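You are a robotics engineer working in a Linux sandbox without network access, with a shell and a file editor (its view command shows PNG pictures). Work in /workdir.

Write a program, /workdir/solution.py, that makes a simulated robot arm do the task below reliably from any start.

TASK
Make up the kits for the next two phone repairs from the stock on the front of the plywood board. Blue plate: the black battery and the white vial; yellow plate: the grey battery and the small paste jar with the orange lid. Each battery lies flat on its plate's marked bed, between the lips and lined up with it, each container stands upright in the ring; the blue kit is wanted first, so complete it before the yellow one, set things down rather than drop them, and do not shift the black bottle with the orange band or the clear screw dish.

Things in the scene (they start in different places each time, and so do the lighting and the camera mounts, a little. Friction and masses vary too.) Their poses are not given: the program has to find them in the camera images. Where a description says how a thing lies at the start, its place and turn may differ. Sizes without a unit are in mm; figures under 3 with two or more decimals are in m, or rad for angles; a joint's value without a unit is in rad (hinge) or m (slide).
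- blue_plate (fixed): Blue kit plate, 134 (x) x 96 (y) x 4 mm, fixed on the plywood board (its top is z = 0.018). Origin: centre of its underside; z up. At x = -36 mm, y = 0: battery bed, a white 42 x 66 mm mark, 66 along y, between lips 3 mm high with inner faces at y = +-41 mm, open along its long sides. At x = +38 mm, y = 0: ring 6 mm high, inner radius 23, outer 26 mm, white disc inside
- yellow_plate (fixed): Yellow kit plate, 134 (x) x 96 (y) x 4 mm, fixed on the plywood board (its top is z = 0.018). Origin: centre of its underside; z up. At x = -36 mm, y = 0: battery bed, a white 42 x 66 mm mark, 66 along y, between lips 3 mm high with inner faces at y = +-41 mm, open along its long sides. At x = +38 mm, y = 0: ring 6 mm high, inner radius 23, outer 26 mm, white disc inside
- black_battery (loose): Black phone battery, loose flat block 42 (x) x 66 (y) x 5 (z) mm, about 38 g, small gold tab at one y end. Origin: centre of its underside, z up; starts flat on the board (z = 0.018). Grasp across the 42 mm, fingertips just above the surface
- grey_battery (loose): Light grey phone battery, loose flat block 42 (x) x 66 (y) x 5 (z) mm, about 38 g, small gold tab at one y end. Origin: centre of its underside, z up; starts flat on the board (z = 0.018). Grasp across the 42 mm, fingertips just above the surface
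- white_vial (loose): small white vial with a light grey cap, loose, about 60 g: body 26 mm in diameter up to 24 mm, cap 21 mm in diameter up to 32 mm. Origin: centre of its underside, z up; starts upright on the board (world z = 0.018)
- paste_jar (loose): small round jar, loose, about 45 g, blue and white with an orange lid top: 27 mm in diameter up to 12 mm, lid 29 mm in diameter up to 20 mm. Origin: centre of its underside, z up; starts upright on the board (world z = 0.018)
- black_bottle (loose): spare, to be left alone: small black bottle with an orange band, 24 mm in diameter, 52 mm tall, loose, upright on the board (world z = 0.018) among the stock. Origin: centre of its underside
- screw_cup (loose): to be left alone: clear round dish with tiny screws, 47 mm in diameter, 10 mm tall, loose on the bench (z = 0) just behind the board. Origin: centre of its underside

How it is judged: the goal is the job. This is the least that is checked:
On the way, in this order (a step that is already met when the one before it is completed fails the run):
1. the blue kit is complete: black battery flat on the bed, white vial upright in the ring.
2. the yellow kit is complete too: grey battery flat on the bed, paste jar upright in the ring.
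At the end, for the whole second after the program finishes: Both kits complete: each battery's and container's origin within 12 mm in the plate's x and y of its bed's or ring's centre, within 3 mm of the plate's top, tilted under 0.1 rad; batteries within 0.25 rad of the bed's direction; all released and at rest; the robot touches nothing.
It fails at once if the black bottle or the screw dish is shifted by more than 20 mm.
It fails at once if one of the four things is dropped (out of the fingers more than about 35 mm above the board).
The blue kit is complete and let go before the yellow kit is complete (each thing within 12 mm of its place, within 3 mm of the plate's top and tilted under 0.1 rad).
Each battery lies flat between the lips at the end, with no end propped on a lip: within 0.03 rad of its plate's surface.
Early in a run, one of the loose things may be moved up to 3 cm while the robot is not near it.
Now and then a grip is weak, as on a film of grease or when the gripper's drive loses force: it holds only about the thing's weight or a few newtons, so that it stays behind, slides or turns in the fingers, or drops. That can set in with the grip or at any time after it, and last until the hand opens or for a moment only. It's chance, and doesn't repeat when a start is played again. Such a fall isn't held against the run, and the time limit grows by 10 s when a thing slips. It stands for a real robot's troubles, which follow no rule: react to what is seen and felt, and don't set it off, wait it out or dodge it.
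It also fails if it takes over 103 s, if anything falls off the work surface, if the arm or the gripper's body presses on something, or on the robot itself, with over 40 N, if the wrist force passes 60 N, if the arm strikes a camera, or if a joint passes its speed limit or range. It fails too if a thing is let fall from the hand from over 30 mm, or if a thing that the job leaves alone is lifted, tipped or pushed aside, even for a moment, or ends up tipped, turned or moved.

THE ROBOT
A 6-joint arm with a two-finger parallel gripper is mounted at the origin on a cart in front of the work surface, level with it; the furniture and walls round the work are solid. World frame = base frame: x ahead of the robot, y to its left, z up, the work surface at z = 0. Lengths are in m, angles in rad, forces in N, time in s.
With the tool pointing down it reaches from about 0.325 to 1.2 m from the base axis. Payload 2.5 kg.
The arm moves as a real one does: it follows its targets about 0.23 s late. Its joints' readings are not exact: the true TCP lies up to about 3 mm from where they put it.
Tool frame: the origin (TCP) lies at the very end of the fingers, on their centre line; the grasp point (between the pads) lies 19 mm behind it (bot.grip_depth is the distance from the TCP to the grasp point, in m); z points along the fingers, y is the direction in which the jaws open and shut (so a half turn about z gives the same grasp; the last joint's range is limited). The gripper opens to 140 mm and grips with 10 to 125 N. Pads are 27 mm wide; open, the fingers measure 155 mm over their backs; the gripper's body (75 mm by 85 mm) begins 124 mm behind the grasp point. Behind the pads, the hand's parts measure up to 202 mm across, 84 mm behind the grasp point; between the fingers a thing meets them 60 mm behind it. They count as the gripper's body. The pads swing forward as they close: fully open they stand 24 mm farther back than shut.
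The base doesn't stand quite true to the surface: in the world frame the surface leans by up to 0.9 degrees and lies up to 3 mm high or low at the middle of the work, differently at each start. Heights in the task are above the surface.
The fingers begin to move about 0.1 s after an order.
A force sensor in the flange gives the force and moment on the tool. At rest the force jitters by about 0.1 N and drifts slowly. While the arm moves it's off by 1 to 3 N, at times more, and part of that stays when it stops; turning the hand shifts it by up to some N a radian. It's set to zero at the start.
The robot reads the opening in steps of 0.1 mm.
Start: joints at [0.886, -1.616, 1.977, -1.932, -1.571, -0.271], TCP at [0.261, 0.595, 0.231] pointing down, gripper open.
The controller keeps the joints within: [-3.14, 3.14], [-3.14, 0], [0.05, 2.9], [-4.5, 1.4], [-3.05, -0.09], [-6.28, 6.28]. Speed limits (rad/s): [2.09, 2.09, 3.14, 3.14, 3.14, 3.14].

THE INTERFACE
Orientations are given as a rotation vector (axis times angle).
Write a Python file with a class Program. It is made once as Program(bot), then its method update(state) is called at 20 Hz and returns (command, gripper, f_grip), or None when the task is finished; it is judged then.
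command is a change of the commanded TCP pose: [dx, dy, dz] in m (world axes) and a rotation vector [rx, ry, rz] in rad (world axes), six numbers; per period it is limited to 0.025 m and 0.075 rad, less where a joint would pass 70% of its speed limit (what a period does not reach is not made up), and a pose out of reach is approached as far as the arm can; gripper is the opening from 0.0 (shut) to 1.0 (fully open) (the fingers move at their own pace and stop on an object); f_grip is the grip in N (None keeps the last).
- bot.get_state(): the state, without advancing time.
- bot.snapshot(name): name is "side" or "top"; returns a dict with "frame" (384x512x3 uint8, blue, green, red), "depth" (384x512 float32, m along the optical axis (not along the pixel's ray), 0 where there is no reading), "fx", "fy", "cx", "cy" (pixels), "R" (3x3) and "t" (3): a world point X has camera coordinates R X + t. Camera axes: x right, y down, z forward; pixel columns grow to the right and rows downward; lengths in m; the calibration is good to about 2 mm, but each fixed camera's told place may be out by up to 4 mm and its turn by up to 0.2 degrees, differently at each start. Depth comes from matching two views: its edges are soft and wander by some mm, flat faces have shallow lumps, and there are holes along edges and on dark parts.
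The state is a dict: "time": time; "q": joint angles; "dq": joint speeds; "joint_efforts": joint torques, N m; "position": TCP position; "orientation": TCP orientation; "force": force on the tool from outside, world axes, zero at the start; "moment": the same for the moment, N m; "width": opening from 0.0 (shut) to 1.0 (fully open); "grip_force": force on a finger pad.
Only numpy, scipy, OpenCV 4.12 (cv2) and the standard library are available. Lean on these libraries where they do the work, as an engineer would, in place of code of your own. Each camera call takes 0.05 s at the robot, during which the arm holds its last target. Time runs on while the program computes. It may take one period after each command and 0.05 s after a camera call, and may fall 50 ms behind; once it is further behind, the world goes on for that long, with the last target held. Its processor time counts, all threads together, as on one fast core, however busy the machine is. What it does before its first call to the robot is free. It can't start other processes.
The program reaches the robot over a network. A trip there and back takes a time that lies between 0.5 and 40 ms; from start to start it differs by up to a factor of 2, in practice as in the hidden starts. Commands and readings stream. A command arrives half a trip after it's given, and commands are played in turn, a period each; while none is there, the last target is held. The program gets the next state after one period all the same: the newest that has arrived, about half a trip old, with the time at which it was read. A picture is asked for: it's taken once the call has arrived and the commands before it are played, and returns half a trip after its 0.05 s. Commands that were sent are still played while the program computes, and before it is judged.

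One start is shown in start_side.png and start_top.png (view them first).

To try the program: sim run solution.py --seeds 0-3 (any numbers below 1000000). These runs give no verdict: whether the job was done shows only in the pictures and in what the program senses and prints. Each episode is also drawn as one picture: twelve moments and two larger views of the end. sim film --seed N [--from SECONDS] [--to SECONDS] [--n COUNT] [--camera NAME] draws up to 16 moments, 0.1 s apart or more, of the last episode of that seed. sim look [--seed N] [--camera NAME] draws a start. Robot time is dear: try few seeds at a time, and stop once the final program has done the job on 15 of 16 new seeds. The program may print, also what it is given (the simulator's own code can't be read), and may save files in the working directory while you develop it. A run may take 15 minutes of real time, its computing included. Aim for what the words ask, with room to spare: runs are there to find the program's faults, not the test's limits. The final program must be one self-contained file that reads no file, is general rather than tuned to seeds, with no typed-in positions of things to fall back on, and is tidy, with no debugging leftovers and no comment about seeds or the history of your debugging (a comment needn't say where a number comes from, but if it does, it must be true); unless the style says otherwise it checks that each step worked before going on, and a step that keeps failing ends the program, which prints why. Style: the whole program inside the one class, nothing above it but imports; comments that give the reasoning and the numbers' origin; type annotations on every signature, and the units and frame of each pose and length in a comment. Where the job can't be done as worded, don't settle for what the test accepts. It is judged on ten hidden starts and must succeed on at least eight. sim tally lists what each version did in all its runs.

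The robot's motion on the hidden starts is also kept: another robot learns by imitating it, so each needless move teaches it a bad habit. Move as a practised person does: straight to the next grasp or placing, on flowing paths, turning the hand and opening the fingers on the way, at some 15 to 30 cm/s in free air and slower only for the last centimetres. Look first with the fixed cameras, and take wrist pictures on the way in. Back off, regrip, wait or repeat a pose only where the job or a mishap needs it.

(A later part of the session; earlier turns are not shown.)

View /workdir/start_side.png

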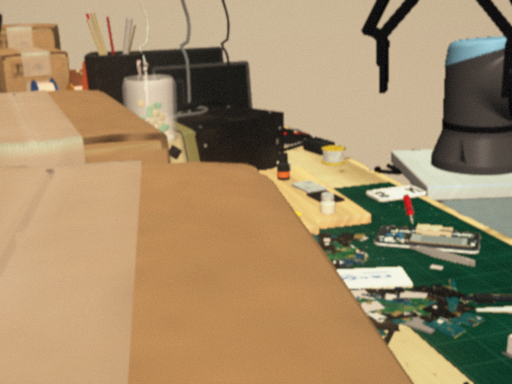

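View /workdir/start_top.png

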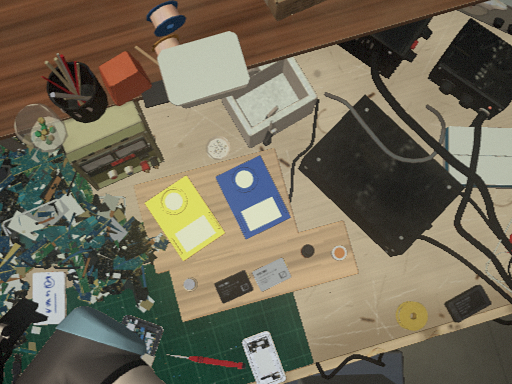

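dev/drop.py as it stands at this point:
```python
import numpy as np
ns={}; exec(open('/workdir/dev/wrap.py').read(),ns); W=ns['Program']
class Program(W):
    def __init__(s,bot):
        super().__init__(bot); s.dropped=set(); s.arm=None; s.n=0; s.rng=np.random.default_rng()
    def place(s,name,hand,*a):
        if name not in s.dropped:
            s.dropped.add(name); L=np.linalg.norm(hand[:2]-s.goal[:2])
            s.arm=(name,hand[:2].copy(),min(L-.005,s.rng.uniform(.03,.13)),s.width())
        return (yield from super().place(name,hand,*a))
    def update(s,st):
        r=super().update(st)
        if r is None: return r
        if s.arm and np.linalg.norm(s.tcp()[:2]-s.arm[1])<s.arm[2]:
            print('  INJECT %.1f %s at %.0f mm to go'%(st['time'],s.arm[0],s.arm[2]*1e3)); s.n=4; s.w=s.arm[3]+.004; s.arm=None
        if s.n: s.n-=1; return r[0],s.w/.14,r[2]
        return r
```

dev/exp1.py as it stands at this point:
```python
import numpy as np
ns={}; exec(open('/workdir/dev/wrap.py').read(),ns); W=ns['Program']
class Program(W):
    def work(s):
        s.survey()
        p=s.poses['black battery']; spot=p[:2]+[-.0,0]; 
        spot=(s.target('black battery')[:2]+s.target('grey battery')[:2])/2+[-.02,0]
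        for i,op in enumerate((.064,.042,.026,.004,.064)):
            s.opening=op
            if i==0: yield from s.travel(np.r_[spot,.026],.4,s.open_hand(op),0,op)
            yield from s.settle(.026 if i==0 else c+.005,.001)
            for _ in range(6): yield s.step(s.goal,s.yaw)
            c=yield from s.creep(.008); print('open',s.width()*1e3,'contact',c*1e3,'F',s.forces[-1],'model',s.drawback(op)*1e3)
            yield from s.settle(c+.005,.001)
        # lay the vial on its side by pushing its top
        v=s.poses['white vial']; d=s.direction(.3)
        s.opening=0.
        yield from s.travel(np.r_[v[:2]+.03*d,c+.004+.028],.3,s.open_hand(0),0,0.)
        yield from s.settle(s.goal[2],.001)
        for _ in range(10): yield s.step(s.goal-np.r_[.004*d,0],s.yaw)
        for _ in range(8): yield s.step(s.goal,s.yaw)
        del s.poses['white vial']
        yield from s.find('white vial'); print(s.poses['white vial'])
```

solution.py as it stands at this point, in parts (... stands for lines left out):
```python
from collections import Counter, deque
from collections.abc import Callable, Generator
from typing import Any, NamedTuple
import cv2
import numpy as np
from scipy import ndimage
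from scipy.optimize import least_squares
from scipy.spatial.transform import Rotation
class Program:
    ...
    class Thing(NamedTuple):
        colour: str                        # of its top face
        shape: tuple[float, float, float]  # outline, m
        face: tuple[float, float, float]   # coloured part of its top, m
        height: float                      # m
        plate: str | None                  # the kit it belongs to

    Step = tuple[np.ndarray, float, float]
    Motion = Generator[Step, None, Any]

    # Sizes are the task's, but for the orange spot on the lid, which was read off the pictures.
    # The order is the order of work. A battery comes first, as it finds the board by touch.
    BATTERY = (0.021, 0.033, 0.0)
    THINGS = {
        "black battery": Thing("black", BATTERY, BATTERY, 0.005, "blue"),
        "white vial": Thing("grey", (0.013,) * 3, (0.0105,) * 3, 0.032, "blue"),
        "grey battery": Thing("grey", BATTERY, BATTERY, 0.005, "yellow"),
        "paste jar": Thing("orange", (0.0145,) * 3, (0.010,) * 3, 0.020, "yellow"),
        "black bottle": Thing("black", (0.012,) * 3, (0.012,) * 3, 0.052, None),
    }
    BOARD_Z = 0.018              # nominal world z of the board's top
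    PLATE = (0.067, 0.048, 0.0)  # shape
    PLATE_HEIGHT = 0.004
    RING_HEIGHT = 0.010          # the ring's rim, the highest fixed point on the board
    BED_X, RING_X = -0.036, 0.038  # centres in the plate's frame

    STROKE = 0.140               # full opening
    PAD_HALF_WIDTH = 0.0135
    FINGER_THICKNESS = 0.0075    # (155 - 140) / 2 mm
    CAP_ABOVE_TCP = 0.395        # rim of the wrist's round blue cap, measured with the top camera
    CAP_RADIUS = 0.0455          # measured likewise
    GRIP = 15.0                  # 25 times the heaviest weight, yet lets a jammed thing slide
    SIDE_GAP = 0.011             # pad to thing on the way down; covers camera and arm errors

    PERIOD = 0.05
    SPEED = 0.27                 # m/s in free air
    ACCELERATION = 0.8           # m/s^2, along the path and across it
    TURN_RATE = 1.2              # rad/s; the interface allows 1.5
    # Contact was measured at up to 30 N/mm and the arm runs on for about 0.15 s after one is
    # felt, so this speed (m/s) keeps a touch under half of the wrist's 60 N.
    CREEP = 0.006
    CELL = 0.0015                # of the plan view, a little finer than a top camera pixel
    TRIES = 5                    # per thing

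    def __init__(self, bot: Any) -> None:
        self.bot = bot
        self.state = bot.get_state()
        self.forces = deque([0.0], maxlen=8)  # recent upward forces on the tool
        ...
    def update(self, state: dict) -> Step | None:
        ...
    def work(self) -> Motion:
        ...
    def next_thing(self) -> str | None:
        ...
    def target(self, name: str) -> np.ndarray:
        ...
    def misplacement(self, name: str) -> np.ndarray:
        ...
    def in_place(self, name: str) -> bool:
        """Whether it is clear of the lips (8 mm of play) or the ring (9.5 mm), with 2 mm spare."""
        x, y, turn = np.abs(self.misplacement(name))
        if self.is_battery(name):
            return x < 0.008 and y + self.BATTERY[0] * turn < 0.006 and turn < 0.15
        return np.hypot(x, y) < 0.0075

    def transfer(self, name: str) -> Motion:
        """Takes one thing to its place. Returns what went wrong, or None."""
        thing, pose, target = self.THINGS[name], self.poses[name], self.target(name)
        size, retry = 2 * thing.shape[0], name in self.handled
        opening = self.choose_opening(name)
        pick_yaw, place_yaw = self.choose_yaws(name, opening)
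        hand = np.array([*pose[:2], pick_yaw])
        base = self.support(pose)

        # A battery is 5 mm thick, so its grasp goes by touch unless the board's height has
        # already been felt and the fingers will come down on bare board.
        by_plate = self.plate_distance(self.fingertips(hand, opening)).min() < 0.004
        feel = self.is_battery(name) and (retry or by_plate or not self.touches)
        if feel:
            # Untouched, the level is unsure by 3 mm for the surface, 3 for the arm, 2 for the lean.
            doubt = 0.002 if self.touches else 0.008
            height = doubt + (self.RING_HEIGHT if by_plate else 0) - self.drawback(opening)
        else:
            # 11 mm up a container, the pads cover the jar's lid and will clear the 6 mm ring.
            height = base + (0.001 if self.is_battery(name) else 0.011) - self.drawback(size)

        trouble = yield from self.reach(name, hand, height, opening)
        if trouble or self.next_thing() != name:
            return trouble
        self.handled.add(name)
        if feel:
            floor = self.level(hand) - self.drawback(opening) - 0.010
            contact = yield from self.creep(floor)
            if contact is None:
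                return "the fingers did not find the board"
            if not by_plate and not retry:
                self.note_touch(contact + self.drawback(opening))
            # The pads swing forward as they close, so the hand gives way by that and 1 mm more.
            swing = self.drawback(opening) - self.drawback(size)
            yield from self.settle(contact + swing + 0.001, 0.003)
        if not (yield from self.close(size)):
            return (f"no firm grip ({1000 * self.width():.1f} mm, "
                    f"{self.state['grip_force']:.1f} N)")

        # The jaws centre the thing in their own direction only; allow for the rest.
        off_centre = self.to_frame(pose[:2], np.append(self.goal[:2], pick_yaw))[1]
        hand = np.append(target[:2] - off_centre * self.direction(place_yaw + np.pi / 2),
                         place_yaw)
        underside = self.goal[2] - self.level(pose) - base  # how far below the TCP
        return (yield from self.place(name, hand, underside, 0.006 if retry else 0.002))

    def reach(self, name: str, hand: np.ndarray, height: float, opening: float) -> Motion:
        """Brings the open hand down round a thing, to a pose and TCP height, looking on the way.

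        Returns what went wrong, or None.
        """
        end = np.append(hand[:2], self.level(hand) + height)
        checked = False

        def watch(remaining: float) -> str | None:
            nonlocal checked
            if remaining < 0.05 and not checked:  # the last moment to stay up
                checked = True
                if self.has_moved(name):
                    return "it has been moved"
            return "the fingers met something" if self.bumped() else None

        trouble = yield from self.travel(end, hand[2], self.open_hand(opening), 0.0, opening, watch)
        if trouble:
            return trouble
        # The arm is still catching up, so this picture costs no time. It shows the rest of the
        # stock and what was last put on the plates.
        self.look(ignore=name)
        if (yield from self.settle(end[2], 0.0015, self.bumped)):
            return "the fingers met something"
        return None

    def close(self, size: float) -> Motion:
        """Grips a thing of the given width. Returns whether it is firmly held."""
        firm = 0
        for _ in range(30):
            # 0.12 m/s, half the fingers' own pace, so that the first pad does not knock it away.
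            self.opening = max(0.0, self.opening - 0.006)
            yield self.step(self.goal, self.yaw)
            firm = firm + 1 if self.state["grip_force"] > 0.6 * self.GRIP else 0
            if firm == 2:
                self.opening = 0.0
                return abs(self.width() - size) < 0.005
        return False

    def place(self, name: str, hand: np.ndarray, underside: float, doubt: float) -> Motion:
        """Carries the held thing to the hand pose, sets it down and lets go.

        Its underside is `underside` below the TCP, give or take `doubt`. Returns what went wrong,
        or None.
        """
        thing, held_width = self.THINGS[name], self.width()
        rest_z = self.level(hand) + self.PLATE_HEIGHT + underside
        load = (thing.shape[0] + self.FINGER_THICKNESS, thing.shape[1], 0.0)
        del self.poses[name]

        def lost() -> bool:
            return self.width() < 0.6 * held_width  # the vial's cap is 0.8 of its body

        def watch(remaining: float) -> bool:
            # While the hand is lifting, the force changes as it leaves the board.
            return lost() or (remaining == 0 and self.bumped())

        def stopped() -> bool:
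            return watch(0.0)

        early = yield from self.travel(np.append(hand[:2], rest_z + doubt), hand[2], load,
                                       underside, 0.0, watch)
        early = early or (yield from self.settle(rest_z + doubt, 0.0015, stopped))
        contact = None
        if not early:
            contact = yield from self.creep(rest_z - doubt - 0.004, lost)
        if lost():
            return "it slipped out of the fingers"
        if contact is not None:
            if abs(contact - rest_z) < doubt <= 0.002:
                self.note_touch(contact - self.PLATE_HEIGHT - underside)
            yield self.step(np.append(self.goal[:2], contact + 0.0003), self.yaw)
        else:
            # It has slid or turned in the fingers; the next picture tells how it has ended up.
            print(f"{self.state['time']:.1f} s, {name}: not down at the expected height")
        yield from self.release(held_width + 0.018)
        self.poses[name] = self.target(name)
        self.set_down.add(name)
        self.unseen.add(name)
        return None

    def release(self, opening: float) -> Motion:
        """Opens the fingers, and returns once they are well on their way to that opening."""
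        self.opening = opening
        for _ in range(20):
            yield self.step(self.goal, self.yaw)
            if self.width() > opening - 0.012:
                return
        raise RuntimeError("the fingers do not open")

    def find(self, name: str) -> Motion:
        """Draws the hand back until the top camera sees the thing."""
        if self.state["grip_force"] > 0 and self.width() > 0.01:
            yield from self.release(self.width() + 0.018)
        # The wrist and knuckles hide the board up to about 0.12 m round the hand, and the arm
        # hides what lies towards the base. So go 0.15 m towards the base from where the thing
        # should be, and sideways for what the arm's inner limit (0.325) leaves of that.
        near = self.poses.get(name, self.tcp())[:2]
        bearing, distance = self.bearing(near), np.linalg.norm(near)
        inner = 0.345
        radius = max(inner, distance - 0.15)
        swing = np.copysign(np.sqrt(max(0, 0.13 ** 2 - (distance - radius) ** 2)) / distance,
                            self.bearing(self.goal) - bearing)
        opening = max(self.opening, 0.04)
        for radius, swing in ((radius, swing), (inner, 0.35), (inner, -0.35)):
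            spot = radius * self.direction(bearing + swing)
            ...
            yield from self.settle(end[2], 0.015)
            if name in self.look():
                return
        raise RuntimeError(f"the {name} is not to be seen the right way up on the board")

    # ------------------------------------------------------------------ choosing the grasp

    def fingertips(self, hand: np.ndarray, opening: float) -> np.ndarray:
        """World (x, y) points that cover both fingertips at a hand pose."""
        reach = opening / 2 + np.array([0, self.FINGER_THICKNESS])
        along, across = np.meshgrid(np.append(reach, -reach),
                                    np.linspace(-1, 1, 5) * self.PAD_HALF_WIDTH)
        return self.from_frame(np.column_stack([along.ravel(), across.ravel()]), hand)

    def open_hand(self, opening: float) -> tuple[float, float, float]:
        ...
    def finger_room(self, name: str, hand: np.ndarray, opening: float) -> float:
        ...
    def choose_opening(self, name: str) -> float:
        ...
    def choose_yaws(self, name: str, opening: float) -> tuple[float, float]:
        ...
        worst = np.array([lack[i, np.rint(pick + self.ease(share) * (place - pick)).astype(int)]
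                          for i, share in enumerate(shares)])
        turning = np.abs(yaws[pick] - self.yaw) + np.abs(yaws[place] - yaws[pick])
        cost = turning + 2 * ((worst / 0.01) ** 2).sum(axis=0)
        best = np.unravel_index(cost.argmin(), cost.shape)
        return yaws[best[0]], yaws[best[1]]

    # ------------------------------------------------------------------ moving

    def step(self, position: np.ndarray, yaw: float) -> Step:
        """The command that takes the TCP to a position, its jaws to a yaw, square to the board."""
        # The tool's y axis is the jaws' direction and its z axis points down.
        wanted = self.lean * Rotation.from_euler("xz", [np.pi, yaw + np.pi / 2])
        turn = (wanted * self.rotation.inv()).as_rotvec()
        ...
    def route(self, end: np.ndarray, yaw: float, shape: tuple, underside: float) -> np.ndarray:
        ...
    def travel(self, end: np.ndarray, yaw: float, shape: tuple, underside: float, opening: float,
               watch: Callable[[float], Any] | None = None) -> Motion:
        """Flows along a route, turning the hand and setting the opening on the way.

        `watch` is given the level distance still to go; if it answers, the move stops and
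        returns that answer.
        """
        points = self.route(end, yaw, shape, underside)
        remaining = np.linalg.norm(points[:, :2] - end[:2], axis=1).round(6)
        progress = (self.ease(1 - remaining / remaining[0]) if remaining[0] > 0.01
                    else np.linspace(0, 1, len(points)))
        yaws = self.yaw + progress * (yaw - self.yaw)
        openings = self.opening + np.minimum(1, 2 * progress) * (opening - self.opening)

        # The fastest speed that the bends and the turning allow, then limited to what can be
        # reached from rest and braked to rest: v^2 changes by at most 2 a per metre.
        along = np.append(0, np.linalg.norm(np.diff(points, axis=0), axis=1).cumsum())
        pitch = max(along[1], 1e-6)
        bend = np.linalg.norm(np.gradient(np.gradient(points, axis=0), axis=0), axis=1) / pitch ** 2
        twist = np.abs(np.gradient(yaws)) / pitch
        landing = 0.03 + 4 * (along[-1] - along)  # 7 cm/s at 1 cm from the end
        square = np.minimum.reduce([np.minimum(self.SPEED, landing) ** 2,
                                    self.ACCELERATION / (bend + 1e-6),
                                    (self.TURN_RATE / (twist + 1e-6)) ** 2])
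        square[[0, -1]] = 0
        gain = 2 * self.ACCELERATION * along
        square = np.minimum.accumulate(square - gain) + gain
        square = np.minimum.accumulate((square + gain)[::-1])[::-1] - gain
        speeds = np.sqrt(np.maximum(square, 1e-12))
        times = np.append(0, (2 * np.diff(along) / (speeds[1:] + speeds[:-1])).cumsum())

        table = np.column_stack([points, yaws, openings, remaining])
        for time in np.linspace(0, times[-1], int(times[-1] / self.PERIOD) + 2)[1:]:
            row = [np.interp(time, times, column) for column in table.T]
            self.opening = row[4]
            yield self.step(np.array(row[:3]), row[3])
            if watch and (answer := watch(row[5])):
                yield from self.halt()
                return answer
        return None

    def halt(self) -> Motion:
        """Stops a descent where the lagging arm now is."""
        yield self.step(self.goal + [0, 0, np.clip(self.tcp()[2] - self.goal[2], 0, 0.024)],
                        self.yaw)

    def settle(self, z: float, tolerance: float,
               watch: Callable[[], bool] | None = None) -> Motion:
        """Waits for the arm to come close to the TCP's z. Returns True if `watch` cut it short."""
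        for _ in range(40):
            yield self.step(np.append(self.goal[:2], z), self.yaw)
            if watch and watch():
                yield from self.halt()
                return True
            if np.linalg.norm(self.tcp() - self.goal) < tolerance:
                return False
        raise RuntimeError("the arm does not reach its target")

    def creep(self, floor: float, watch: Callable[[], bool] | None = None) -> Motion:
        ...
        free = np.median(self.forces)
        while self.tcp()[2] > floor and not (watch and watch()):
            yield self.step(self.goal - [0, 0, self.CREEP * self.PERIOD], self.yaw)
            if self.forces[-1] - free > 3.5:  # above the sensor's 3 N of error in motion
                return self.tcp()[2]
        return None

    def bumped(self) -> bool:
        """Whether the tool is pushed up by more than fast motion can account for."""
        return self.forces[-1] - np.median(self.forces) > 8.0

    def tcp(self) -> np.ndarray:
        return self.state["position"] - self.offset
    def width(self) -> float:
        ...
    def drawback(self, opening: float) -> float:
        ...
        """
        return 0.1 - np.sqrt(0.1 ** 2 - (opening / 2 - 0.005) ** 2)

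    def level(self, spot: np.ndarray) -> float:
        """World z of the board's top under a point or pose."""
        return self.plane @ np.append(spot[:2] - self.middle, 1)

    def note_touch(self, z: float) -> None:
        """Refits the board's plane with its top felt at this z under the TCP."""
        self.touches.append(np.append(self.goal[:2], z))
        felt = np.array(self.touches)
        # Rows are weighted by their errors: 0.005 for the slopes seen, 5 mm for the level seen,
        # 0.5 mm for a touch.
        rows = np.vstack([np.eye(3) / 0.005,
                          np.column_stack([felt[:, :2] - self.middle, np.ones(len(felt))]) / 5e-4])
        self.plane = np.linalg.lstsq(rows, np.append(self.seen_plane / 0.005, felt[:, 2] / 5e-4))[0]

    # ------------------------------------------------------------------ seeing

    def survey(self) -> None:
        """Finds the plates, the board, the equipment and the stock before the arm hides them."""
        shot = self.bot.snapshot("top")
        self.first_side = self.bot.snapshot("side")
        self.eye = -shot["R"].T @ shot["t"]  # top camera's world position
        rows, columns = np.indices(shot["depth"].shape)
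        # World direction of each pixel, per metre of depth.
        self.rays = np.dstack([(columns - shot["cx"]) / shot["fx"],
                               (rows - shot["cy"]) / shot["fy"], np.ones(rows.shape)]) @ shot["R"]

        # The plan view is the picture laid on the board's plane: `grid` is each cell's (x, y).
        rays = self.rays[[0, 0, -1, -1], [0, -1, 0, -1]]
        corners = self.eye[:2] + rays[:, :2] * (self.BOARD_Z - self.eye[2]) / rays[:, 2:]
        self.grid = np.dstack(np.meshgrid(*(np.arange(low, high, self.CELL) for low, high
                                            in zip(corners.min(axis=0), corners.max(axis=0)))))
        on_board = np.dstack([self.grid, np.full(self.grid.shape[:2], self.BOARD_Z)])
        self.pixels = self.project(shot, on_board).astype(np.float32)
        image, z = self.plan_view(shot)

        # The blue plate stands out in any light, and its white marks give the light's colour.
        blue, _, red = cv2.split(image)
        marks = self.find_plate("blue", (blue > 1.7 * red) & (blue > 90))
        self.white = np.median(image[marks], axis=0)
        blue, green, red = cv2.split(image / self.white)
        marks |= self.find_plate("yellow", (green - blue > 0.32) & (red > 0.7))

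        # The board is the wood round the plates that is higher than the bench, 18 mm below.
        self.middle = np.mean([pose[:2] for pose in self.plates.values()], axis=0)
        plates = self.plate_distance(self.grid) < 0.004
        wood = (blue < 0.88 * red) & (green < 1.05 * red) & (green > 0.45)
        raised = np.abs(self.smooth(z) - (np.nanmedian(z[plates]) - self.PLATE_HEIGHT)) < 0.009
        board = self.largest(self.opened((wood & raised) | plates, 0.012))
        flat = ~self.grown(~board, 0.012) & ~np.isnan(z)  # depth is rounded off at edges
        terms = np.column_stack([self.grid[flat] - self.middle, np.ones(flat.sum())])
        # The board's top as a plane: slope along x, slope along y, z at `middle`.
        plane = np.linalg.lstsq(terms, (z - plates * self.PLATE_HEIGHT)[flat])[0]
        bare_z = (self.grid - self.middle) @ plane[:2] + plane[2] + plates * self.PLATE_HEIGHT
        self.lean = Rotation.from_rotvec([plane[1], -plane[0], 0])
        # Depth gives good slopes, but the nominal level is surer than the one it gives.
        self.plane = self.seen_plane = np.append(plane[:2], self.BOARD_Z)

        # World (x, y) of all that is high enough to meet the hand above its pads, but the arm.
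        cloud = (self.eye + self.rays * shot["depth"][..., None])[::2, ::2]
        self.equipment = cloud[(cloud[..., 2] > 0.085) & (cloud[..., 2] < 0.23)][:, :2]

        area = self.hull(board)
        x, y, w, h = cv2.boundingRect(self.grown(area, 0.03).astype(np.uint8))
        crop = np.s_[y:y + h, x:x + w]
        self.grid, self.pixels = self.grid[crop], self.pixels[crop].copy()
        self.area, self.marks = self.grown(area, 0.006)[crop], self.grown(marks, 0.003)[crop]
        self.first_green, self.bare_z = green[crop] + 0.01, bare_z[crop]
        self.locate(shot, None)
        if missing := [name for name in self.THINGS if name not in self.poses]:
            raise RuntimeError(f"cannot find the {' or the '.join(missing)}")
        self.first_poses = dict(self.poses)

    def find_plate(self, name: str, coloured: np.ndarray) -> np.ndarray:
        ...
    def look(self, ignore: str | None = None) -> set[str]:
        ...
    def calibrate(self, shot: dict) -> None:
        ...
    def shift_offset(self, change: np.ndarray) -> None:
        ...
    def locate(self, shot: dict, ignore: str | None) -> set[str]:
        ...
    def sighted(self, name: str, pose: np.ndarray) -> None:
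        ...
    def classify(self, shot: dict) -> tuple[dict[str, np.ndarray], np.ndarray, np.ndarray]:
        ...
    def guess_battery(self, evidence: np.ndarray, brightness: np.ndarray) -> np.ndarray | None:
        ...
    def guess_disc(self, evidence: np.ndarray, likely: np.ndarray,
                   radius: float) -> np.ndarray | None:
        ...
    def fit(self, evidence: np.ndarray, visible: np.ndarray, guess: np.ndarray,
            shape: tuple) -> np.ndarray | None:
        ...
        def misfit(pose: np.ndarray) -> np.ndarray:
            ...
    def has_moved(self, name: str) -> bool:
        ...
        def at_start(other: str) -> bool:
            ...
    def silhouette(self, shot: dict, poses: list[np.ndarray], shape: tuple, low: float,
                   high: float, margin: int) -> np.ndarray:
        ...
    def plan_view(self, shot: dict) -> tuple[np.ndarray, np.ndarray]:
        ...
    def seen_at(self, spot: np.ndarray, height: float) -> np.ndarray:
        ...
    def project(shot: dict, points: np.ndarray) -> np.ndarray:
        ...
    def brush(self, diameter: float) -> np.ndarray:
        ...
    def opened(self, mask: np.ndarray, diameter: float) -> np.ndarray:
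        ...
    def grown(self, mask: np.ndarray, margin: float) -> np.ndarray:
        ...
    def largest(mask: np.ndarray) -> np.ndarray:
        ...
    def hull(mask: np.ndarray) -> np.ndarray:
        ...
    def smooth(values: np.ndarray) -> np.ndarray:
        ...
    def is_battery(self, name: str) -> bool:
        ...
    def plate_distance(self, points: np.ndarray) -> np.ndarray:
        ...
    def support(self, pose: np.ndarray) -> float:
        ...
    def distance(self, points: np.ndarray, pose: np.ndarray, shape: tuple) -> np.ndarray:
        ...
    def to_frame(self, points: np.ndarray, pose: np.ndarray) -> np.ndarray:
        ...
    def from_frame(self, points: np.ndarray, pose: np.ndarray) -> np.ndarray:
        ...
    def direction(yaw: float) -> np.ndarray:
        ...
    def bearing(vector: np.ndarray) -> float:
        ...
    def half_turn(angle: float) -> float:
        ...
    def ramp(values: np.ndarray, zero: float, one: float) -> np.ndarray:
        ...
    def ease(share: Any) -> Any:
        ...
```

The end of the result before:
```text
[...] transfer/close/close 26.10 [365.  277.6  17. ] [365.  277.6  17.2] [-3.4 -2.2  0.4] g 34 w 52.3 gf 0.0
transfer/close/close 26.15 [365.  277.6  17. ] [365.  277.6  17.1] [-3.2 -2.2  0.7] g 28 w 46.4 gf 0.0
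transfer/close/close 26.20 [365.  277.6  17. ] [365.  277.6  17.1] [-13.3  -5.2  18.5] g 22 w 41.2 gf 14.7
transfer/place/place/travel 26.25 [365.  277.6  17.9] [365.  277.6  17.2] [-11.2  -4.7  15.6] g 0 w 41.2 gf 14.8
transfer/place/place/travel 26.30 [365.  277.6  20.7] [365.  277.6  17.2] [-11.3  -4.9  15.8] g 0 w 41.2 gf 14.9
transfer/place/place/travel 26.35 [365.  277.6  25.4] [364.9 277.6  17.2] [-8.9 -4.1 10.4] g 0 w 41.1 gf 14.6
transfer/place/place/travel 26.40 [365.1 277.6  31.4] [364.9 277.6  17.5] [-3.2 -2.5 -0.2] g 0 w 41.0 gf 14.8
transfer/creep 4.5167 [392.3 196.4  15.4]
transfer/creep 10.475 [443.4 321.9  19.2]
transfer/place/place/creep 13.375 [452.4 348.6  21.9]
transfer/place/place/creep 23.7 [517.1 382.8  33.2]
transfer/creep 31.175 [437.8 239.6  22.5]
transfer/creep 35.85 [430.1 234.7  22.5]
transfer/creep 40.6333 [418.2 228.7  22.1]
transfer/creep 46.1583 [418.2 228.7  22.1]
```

```bash
cd /workdir; python3 - <<'E'
s=open('solution.py').read()
def rep(a,b):
    global s
    assert s.count(a)==1,(a,s.count(a)); s=s.replace(a,b)
a=s.index("    def transfer(self"); b=s.index("    def release(self")
s=s[:a]+'''    def transfer(self, name: str) -> Motion:
        """Takes one thing to its place. Returns what went wrong, or None."""
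        pose, goal = self.poses[name], self.target(name)
        by_ends = False
        if self.is_battery(name):
            hand, size, opening = self.choose_battery_grasp(name)
            # The lips leave no room for fingers at a battery's ends, so one that could only be
            # taken that way is first laid on open board.
            if by_ends := size > 2 * self.BATTERY[0]:
                goal = self.free_spot(name)
            turn = self.half_turn(goal[2] - pose[2])
        else:
            size = 2 * self.THINGS[name].shape[0]
            opening = size + 2 * self.SIDE_GAP
            yaw, turn = self.choose_container_grasp(name, opening)
            hand = np.append(pose[:2], yaw)
        base = float(self.ground(pose[:2], name))
        # Once handled, it may lean on something up to 6 mm high.
        doubt = 0.006 if name in self.handled else 0.0

        trouble = yield from self.pick(name, hand, size, opening, base)
        if trouble or self.opening > 0:
            return trouble

        # The jaws centre the thing in their own direction only; allow for the rest.
        off_centre = self.to_frame(pose[:2], np.append(self.goal[:2], self.yaw))[1]
        yaw = self.yaw + turn
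        hand = np.append(goal[:2] - off_centre * self.direction(yaw + np.pi / 2), yaw)
        underside = self.goal[2] - self.level(pose) - base
        del self.poses[name]
        trouble = yield from self.place(name, hand, underside, doubt)
        if trouble:
            return trouble
        self.poses[name] = goal
        if by_ends:
            return "laid on open board for a grasp across its width"
        self.set_down.add(name)
        self.unseen.add(name)
        return None

    def pick(self, name: str, hand: np.ndarray, size: float, opening: float, base: float) -> Motion:
        """Grips a thing `size` wide, whose underside is at the height `base`, at a hand pose.

        Returns what went wrong, or None. The hand is left open if the look on the way in shows
        that an earlier thing needs putting right first.
        """
        floor = self.ground(self.finger_sweep(hand, size, opening), name, 0.003).max()
        # A battery is only 5 mm thick, so the fingers feel for the surface that it lies on.
        feel = self.is_battery(name) and floor >= base
        if feel:
            height = floor + self.level_doubt(hand) - self.drawback(opening)
        else:
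            # 11 mm up a container, the pads cover the jar's lid and will clear the 6 mm ring.
            height = base + (0.001 if self.is_battery(name) else 0.011) - self.drawback(size)
        end = np.append(hand[:2], self.level(hand) + height)
        checked = False

        def watch(remaining: float) -> str | None:
            nonlocal checked
            if remaining < 0.05 and not checked:  # the last moment to stay up
                checked = True
                if self.has_moved(name):
                    return "something has moved where it lay"
            return "the fingers met something" if self.bumped() else None

        trouble = yield from self.travel(end, hand[2], self.open_hand(opening), 0.0, opening, watch)
        if trouble:
            return trouble
        # The arm is still catching up, so this picture costs no time. It shows the rest of the
        # stock and what was last put on the plates.
        self.look(ignore=name)
        trouble = yield from self.settle(end[2], 0.0015 if feel else 0.004, watch)
        if trouble or self.next_thing() != name:
            return trouble

        self.handled.add(name)
        if feel:
            contact = yield from self.creep(self.level(hand) - self.drawback(opening) - 0.010)
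            if contact is None:
                return "the fingers did not find the board"
            # The pads swing forward as they close, so the hand gives way by that and 1 mm more.
            felt = contact + self.drawback(opening)
            yield from self.settle(felt - self.drawback(size) + 0.001, 0.003)
        if not (yield from self.close(size)):
            return f"no firm grip ({1000 * self.width():.1f} mm, {self.state['grip_force']:.1f} N)"
        if feel and floor == 0:
            self.note_touch(felt)
        return None

    def close(self, size: float) -> Motion:
        """Grips a thing of the given width. Returns whether it is firmly held."""
        firm = 0
        for _ in range(25):
            # 0.12 m/s, half the fingers' own pace, so that the first pad does not knock it away.
            self.opening = max(0.0, self.opening - 0.006)
            yield self.step(self.goal, self.yaw)
            firm = firm + 1 if self.state["grip_force"] > 0.6 * self.GRIP else 0
            if firm == 2:
                self.opening = 0.0
                # Gripped things read 1 to 2 mm under their size.
                return -0.004 < self.width() - size < 0.002
        return False

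    def place(self, name: str, hand: np.ndarray, underside: float, doubt: float) -> Motion:
        """Carries the held thing to a hand pose, sets it down and lets go.

        Its underside is `underside` below the TCP, give or take `doubt`. Returns what went wrong,
        or None.
        """
        held_width = self.width()
        load = (held_width / 2 + self.FINGER_THICKNESS, self.THINGS[name].shape[1], 0.0)
        rest = self.support(hand) + underside  # the TCP's height when the thing is down
        rest_z, margin = self.level(hand) + rest, self.level_doubt(hand)
        slide = 0.0

        def watch(remaining: float) -> str | None:
            if self.width() < 0.6 * held_width:  # the vial's cap is 0.8 of its body
                return "lost"
            if not slide and (abs(self.width() - held_width) > 0.0015
                              or self.state["grip_force"] < 0.6 * self.GRIP):
                return "sliding"
            # Only on the way down: the force also changes as the thing leaves the board.
            return "bumped" if remaining == 0 and self.bumped() else None

        while True:
            end = np.append(hand[:2], rest_z + margin + doubt + slide)
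            event = ((yield from self.travel(end, hand[2], load, underside + slide, 0.0, watch))
                     or (yield from self.settle(end[2], 0.0015, watch)))
            if event != "sliding":
                break
            slide = 0.015  # the vial hangs this much lower once the pads hold only its cap

        slide = slide or 0.015  # at a creep, a slide needs no precautions
        contact = None if event else (yield from self.creep(rest_z - margin - doubt - 0.002, watch))
        if watch(1.0) == "lost":
            return "it slipped out of the fingers"
        if contact is None:
            # It has slid or turned in the fingers; the next picture tells how it has ended up.
            print(f"{self.state['time']:.1f} s, {name}: not down at the expected height")
        else:
            if not doubt and abs(contact - rest_z) < margin:
                self.note_touch(contact - rest)
            yield self.step(np.append(self.goal[:2], contact + 0.0003), self.yaw)
        yield from self.release(held_width + 0.018)
        return None

'''+s[b:]

a=s.index("    def fingertips(self"); b=s.index("    # ------------------------------------------------------------------ moving")
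s=s[:a]+'''    def finger_sweep(self, hand: np.ndarray, size: float, opening: float) -> np.ndarray:
        """World (x, y) points that the fingertips cover in closing from `opening` to `size`."""
        reach = np.linspace(size / 2, opening / 2 + self.FINGER_THICKNESS, 7)
        local = np.meshgrid(np.append(reach, -reach), np.linspace(-1, 1, 9) * self.PAD_HALF_WIDTH)
        return self.from_frame(np.dstack(local).reshape(-1, 2), hand)

    def open_hand(self, opening: float) -> tuple[float, float, float]:
        """Shape round both fingers."""
        return opening / 2 + self.FINGER_THICKNESS, self.PAD_HALF_WIDTH, 0.0

    def ground(self, points: np.ndarray, but: str, margin: float = 0.0) -> np.ndarray:
        """Height of the highest part within `margin` of world (x, y) points, but for one thing."""
        heights = [self.PLATE_HEIGHT * (self.plate_distance(points) < margin)]
        for plate in self.plates.values():
            x, y = self.to_frame(points, plate).T
            # The lips are about as long as the bed is wide, and 4 mm thick in the pictures.
            lips = np.maximum(abs(x - self.BED_X) - 0.021, abs(abs(y) - 0.043) - 0.002)
            ring = abs(np.hypot(x - self.RING_X, y) - 0.0245) - 0.0015
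            heights += [self.LIP_HEIGHT * (lips < margin), self.RING_HEIGHT * (ring < margin)]
        heights += [(self.support(pose) + self.THINGS[name].height)
                    * (self.distance(points, pose, self.THINGS[name].shape) < margin)
                    for name, pose in self.poses.items() if name != but]
        return np.max(heights, axis=0)

    def choose_battery_grasp(self, name: str) -> tuple[np.ndarray, float, float]:
        """Hand pose, width held and opening of the plainest grasp that has room for the fingers.

        A finger that comes down on a plate's edge or a neighbour passes over the battery, so
        it tries opening less, then gripping off centre, and last gripping by the ends.
        """
        pose = self.poses[name]
        base = self.ground(pose[:2], name)
        grasps = []
        for turn, size in ((0, 2 * self.BATTERY[0]), (np.pi / 2, 2 * self.BATTERY[1])):
            yaw = self.yaw + self.half_turn(pose[2] + turn - self.yaw)
            for shift in (0, 0.006, -0.006, 0.012, -0.012, 0.018, -0.018):
                hand = np.append(pose[:2] + shift * self.direction(yaw + np.pi / 2), yaw)
                for opening in size + 2 * np.array([self.SIDE_GAP, 0.008, 0.005]):
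                    sweep = self.finger_sweep(hand, size, opening)
                    too_high = self.ground(sweep, name, 0.003).max() - base
                    if too_high <= 0:
                        return hand, size, opening
                    grasps.append((too_high, len(grasps), hand, size, opening))
        return min(grasps)[2:]

    def free_spot(self, name: str) -> np.ndarray:
        """The nearest pose on bare board where a battery can be grasped across its width."""
        pose = self.poses[name]
        room = np.dstack(np.meshgrid(np.linspace(-0.04, 0.04, 11), np.linspace(-0.043, 0.043, 11)))
        for reach in np.arange(0.02, 0.15, 0.01):
            for bearing in np.linspace(0, 2 * np.pi, 12, endpoint=False):
                spot = pose + np.append(reach * self.direction(bearing), 0)
                points = self.from_frame(room.reshape(-1, 2), spot)
                cells = (points - self.grid[0, 0]).T[::-1] / self.CELL
                if (ndimage.map_coordinates(self.board, cells, order=0).all()
                        and not self.ground(points, name, 0.003).any()):
                    return spot
        raise RuntimeError(f"there is no room to lay the {name} down for a better grasp")

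    def choose_container_grasp(self, name: str, opening: float) -> tuple[float, float]:
        """Yaw of the jaws at the grasp and their turn on the way: the least that leaves room.

        A container can be held any way round, so the hand can keep clear of its neighbours and
        of the equipment round the board. Above the pads the hand is taken as a capsule 134 mm by
        44 mm, a little more than it measures in the side pictures.
        """
        start, goal = self.poses[name][:2], self.target(name)[:2]
        yaws = self.yaw + np.linspace(-np.pi / 2, np.pi / 2, 19)
        shares = np.linspace(0, 1, 9)
        lack = np.zeros((len(shares), len(yaws)))  # shortfall from 20 mm of room, along the way
        for i, share in enumerate(shares):
            spot = start + share * (goal - start)
            near = self.equipment[np.linalg.norm(self.equipment - spot, axis=1) < 0.09]
            for j, yaw in enumerate(yaws):
                room = self.distance(near, np.append(spot, yaw), (0.067, 0.022, 0.022))
                lack[i, j] = 0.02 - room.min(initial=0.02)
        for other, pose in self.poses.items():
            if other != name and not self.is_battery(other):
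                for j, yaw in enumerate(yaws):
                    room = self.distance(pose[:2], np.append(start, yaw), self.open_hand(opening))
                    lack[0, j] = max(lack[0, j], 0.02 - room + self.THINGS[other].shape[0])

        # Every pair of yaws for picking and placing; 10 mm short is as bad as 2 rad of turning.
        pick, place = np.indices((len(yaws), len(yaws)))
        lacks = np.array([lack[i, np.rint(pick + self.ease(share) * (place - pick)).astype(int)]
                          for i, share in enumerate(shares)])
        turning = np.abs(yaws[pick] - self.yaw) + np.abs(yaws[place] - yaws[pick])
        cost = turning + 2 * ((lacks / 0.01) ** 2).sum(axis=0)
        pick, place = np.unravel_index(cost.argmin(), cost.shape)
        return yaws[pick], yaws[place] - yaws[pick]

'''+s[b:]

a=s.index("    def settle(self"); b=s.index("    def bumped(self")
s=s[:a]+'''    def settle(self, z: float, tolerance: float, watch: Watch | None = None) -> Motion:
        """Sends the TCP to a z and waits until it is close. Returns `watch`'s answer, if any."""
        for _ in range(40):
            yield self.step(np.append(self.goal[:2], z), self.yaw)
            if watch and (answer := watch(0.0)):
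                yield from self.halt()
                return answer
            if np.linalg.norm(self.tcp() - self.goal) < tolerance:
                return None
        raise RuntimeError("the arm does not reach its target")

    def creep(self, floor_z: float, watch: Watch | None = None) -> Motion:
        """Lowers the hand until it is pushed back. Returns the TCP's z there, or None."""
        free = np.median(self.forces)
        while self.goal[2] > floor_z - 0.002:  # the arm trails its goal by less than that
            yield self.step(self.goal - [0, 0, self.CREEP * self.PERIOD], self.yaw)
            # 3 N is the wrist sensor's error in motion. Open pads feel a touch sooner.
            if self.forces[-1] - free > 3.0 or (self.opening > 0 and self.state["grip_force"] > 1):
                return self.tcp()[2]
            if watch and watch(0.0):
                break
        return None

'''+s[b:]
rep('''watch: Callable[[float], Any] | None = None) -> Motion:
        """Flows along a route, turning the hand and setting the opening on the way.

        `watch` is given the level distance still to go; if it answers, the move stops and
        returns that answer.
        """''','''watch: Watch | None = None) -> Motion:
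        """Flows along a route, turning the hand and setting the opening on the way.

        Returns `watch`'s answer, if any.
        """''')
rep('''    Motion = Generator[Step, None, Any]
''','''    Motion = Generator[Step, None, Any]
    # Called each period with the level distance still to go; an answer stops the move.
    Watch = Callable[[float], str | None]
''')
rep('''    RING_HEIGHT = 0.010 ''','''    LIP_HEIGHT = 0.007
    RING_HEIGHT = 0.010 ''')
rep('''    def note_touch(self''','''    def level_doubt(self, spot: np.ndarray) -> float:
        """How far `level` may be out at a point or pose."""
        if not self.touches:
            return 0.008  # 3 mm for the surface, 3 for the arm's readings, 2 for the lean
        nearest = np.linalg.norm(np.array(self.touches)[:, :2] - spot[:2], axis=1).min()
        return 0.001 + self.SLOPE_ERROR * nearest

    def note_touch(self''')
a=s.index("        # Rows are weighted by their errors"); b=s.index("    # ------------------------------------------------------------------ seeing")
s=s[:a]+'''        rows = np.vstack([np.eye(3),
                          np.column_stack([felt[:, :2] - self.middle, np.ones(len(felt))])])
        values = np.append(self.seen_plane, felt[:, 2])
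        errors = np.array([self.SLOPE_ERROR, self.SLOPE_ERROR, 0.005] + [0.0005] * len(felt))
        self.plane = np.linalg.lstsq(rows / errors[:, None], values / errors)[0]

'''+s[b:]
rep('''    CELL = 0.0015 ''','''    SLOPE_ERROR = 0.008          # of the board's slope as depth gives it
    CELL = 0.0015 ''')
rep('''    # Contact was measured at up to 30 N/mm and the arm runs on for about 0.15 s after one is
    # felt, so this speed (m/s) keeps a touch under half of the wrist's 60 N.
    CREEP = 0.006''','''    # Contact was measured at about 30 N/mm and the arm runs on for up to 0.2 s after one, so
    # this speed (m/s) keeps a touch to half of the wrist's 60 N.
    CREEP = 0.005''')
rep('''        self.first_green, self.bare_z =''','''        self.board = ndimage.binary_fill_holes(board[crop])
        self.first_green, self.bare_z =''')
rep("TRIES = 5 ","TRIES = 6 ")
open('solution.py','w').write(s)
E
sed -i "s/        s.opening=0.\$/        s.opening=0./" dev/exp1.py
sim run dev/drop.py --seeds 20,23,24 | grep -v -e drawn
```

```text
seed 20: ran (37.73 s, 0.67 s of it while the program computed)
  peaks (forces smoothed over 0.04 s; joint_speed as a share of its limit): {'wrist_N': 20.99, 'joint_speed': 0.42}
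  printed:
      calib True [2.12 3.08 0.  ]
      t 5.2 closed w 40.9 gf 14.9 Fz 0.1
      t 5.2 touch err 1.15 mm
      INJECT 5.9 black battery at 129 mm to go
    6.3 s, black battery: it slipped out of the fingers
      t 10.0 closed w 40.9 gf 14.8 Fz -0.1
      t 10.0 touch err 0.50 mm
      t 15.9 closed w 24.7 gf 14.5 Fz 8.2
      INJECT 17.5 white vial at 75 mm to go
    18.0 s, white vial: it slipped out of the fingers
      t 21.0 closed w 36.6 gf 14.2 Fz 9.3
    21.0 s, white vial: no firm grip (36.6 mm, 14.2 N)
      t 24.4 closed w 36.6 gf 14.2 Fz 9.4
    24.4 s, white vial: no firm grip (36.6 mm, 14.2 N)
      t 27.9 closed w 36.6 gf 14.1 Fz 9.3
    27.9 s, white vial: no firm grip (36.6 mm, 14.1 N)
      t 31.3 closed w 36.6 gf 14.1 Fz 9.3
    31.3 s, white vial: no firm grip (36.6 mm, 14.1 N)
      t 34.7 closed w 36.6 gf 14.2 Fz 9.6
    34.7 s, white vial: no firm grip (36.6 mm, 14.2 N)
    Stopped at 36.2 s: the white vial is not in place after 6 tries
      key 214643 plane [ 15.8  -17.66  18.  ] [ 16.97 -15.77  19.62]
seed 23: ran (70.95 s, 0.83 s of it while the program computed)
  peaks (forces smoothed over 0.04 s; joint_speed as a share of its limit): {'wrist_N': 53.61, 'joint_speed': 0.46}
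  printed:
      calib True [1.21 1.19 0.  ]
      t 4.4 closed w 41.0 gf 14.8 Fz -0.3
      t 4.4 touch err 3.98 mm
      INJECT 5.2 black battery at 63 mm to go
    5.6 s, black battery: it slipped out of the fingers
      t 9.5 closed w 41.0 gf 14.9 Fz -0.9
      t 14.6 closed w 24.7 gf 14.4 Fz 8.8
      INJECT 15.5 white vial at 86 mm to go
    16.0 s, white vial: it slipped out of the fingers
    20.7 s, white vial: the fingers met something
      t 24.2 closed w 28.2 gf 15.0 Fz 2.6
    24.2 s, white vial: no firm grip (28.2 mm, 15.0 N)
      t 27.7 closed w 24.6 gf 14.9 Fz 2.3
      t 33.9 closed w 41.0 gf 14.8 Fz -1.1
      t 33.9 touch err 0.25 mm
    34.3 s, grey battery: it slipped out of the fingers
      t 38.1 closed w 40.9 gf 14.8 Fz -1.2
      t 38.1 touch err 0.11 mm
      INJECT 39.0 grey battery at 38 mm to go
    39.4 s, grey battery: it slipped out of the fingers
      t 43.3 closed w 41.0 gf 14.9 Fz -0.8
      t 48.3 closed w 27.1 gf 15.3 Fz 6.1
      INJECT 49.4 paste jar at 51 mm to go
    49.9 s, paste jar: it slipped out of the fingers
    52.4 s, white vial: seen out of place
      t 54.8 closed w 24.9 gf 14.9 Fz 2.3
      t 59.8 closed w 27.1 gf 15.3 Fz 4.7
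    64.2 s, white vial: seen out of place
      t 66.2 closed w 24.5 gf 15.1 Fz 8.2
    Both kits seen complete at 69.5 s. Off centre, in mm: black battery [1.7 0.2], grey battery [ 0.1 -0.2], paste jar [-0.3 -0.2], white vial [-4.4  1.1]
      key 191035 plane [10.01 -7.81 18.  ] [ 8.42 -7.05 21.91]
seed 24: ran (43.33 s, 0.47 s of it while the program computed)
  peaks (forces smoothed over 0.04 s; joint_speed as a share of its limit): {'wrist_N': 16.48, 'joint_speed': 0.43}
  printed:
      calib True [ 2.91 -4.18  0.  ]
      t 4.8 closed w 40.9 gf 14.8 Fz -0.9
      t 4.8 touch err 2.69 mm
      INJECT 5.9 black battery at 32 mm to go
    6.4 s, black battery: it slipped out of the fingers
      t 10.2 closed w 40.9 gf 15.0 Fz -0.3
      t 15.3 closed w 24.7 gf 14.4 Fz 7.4
      INJECT 16.0 white vial at 129 mm to go
    16.4 s, white vial: it slipped out of the fingers
      t 19.6 closed w 24.8 gf 14.5 Fz 6.0
      t 25.9 closed w 40.9 gf 14.8 Fz 0.5
      t 25.9 touch err -0.20 mm
      INJECT 26.8 grey battery at 32 mm to go
    27.3 s, grey battery: it slipped out of the fingers
      t 30.9 closed w 40.9 gf 14.8 Fz -0.7
      t 36.2 closed w 27.1 gf 15.3 Fz 6.2
      INJECT 37.3 paste jar at 63 mm to go
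    37.7 s, paste jar: it slipped out of the fingers
    Stopped at 41.9 s: the paste jar is not to be seen the right way up on the board
      key 237658 plane [ 2.71 15.71 18.  ] [ 2.22 14.03 20.38]
3 run
```

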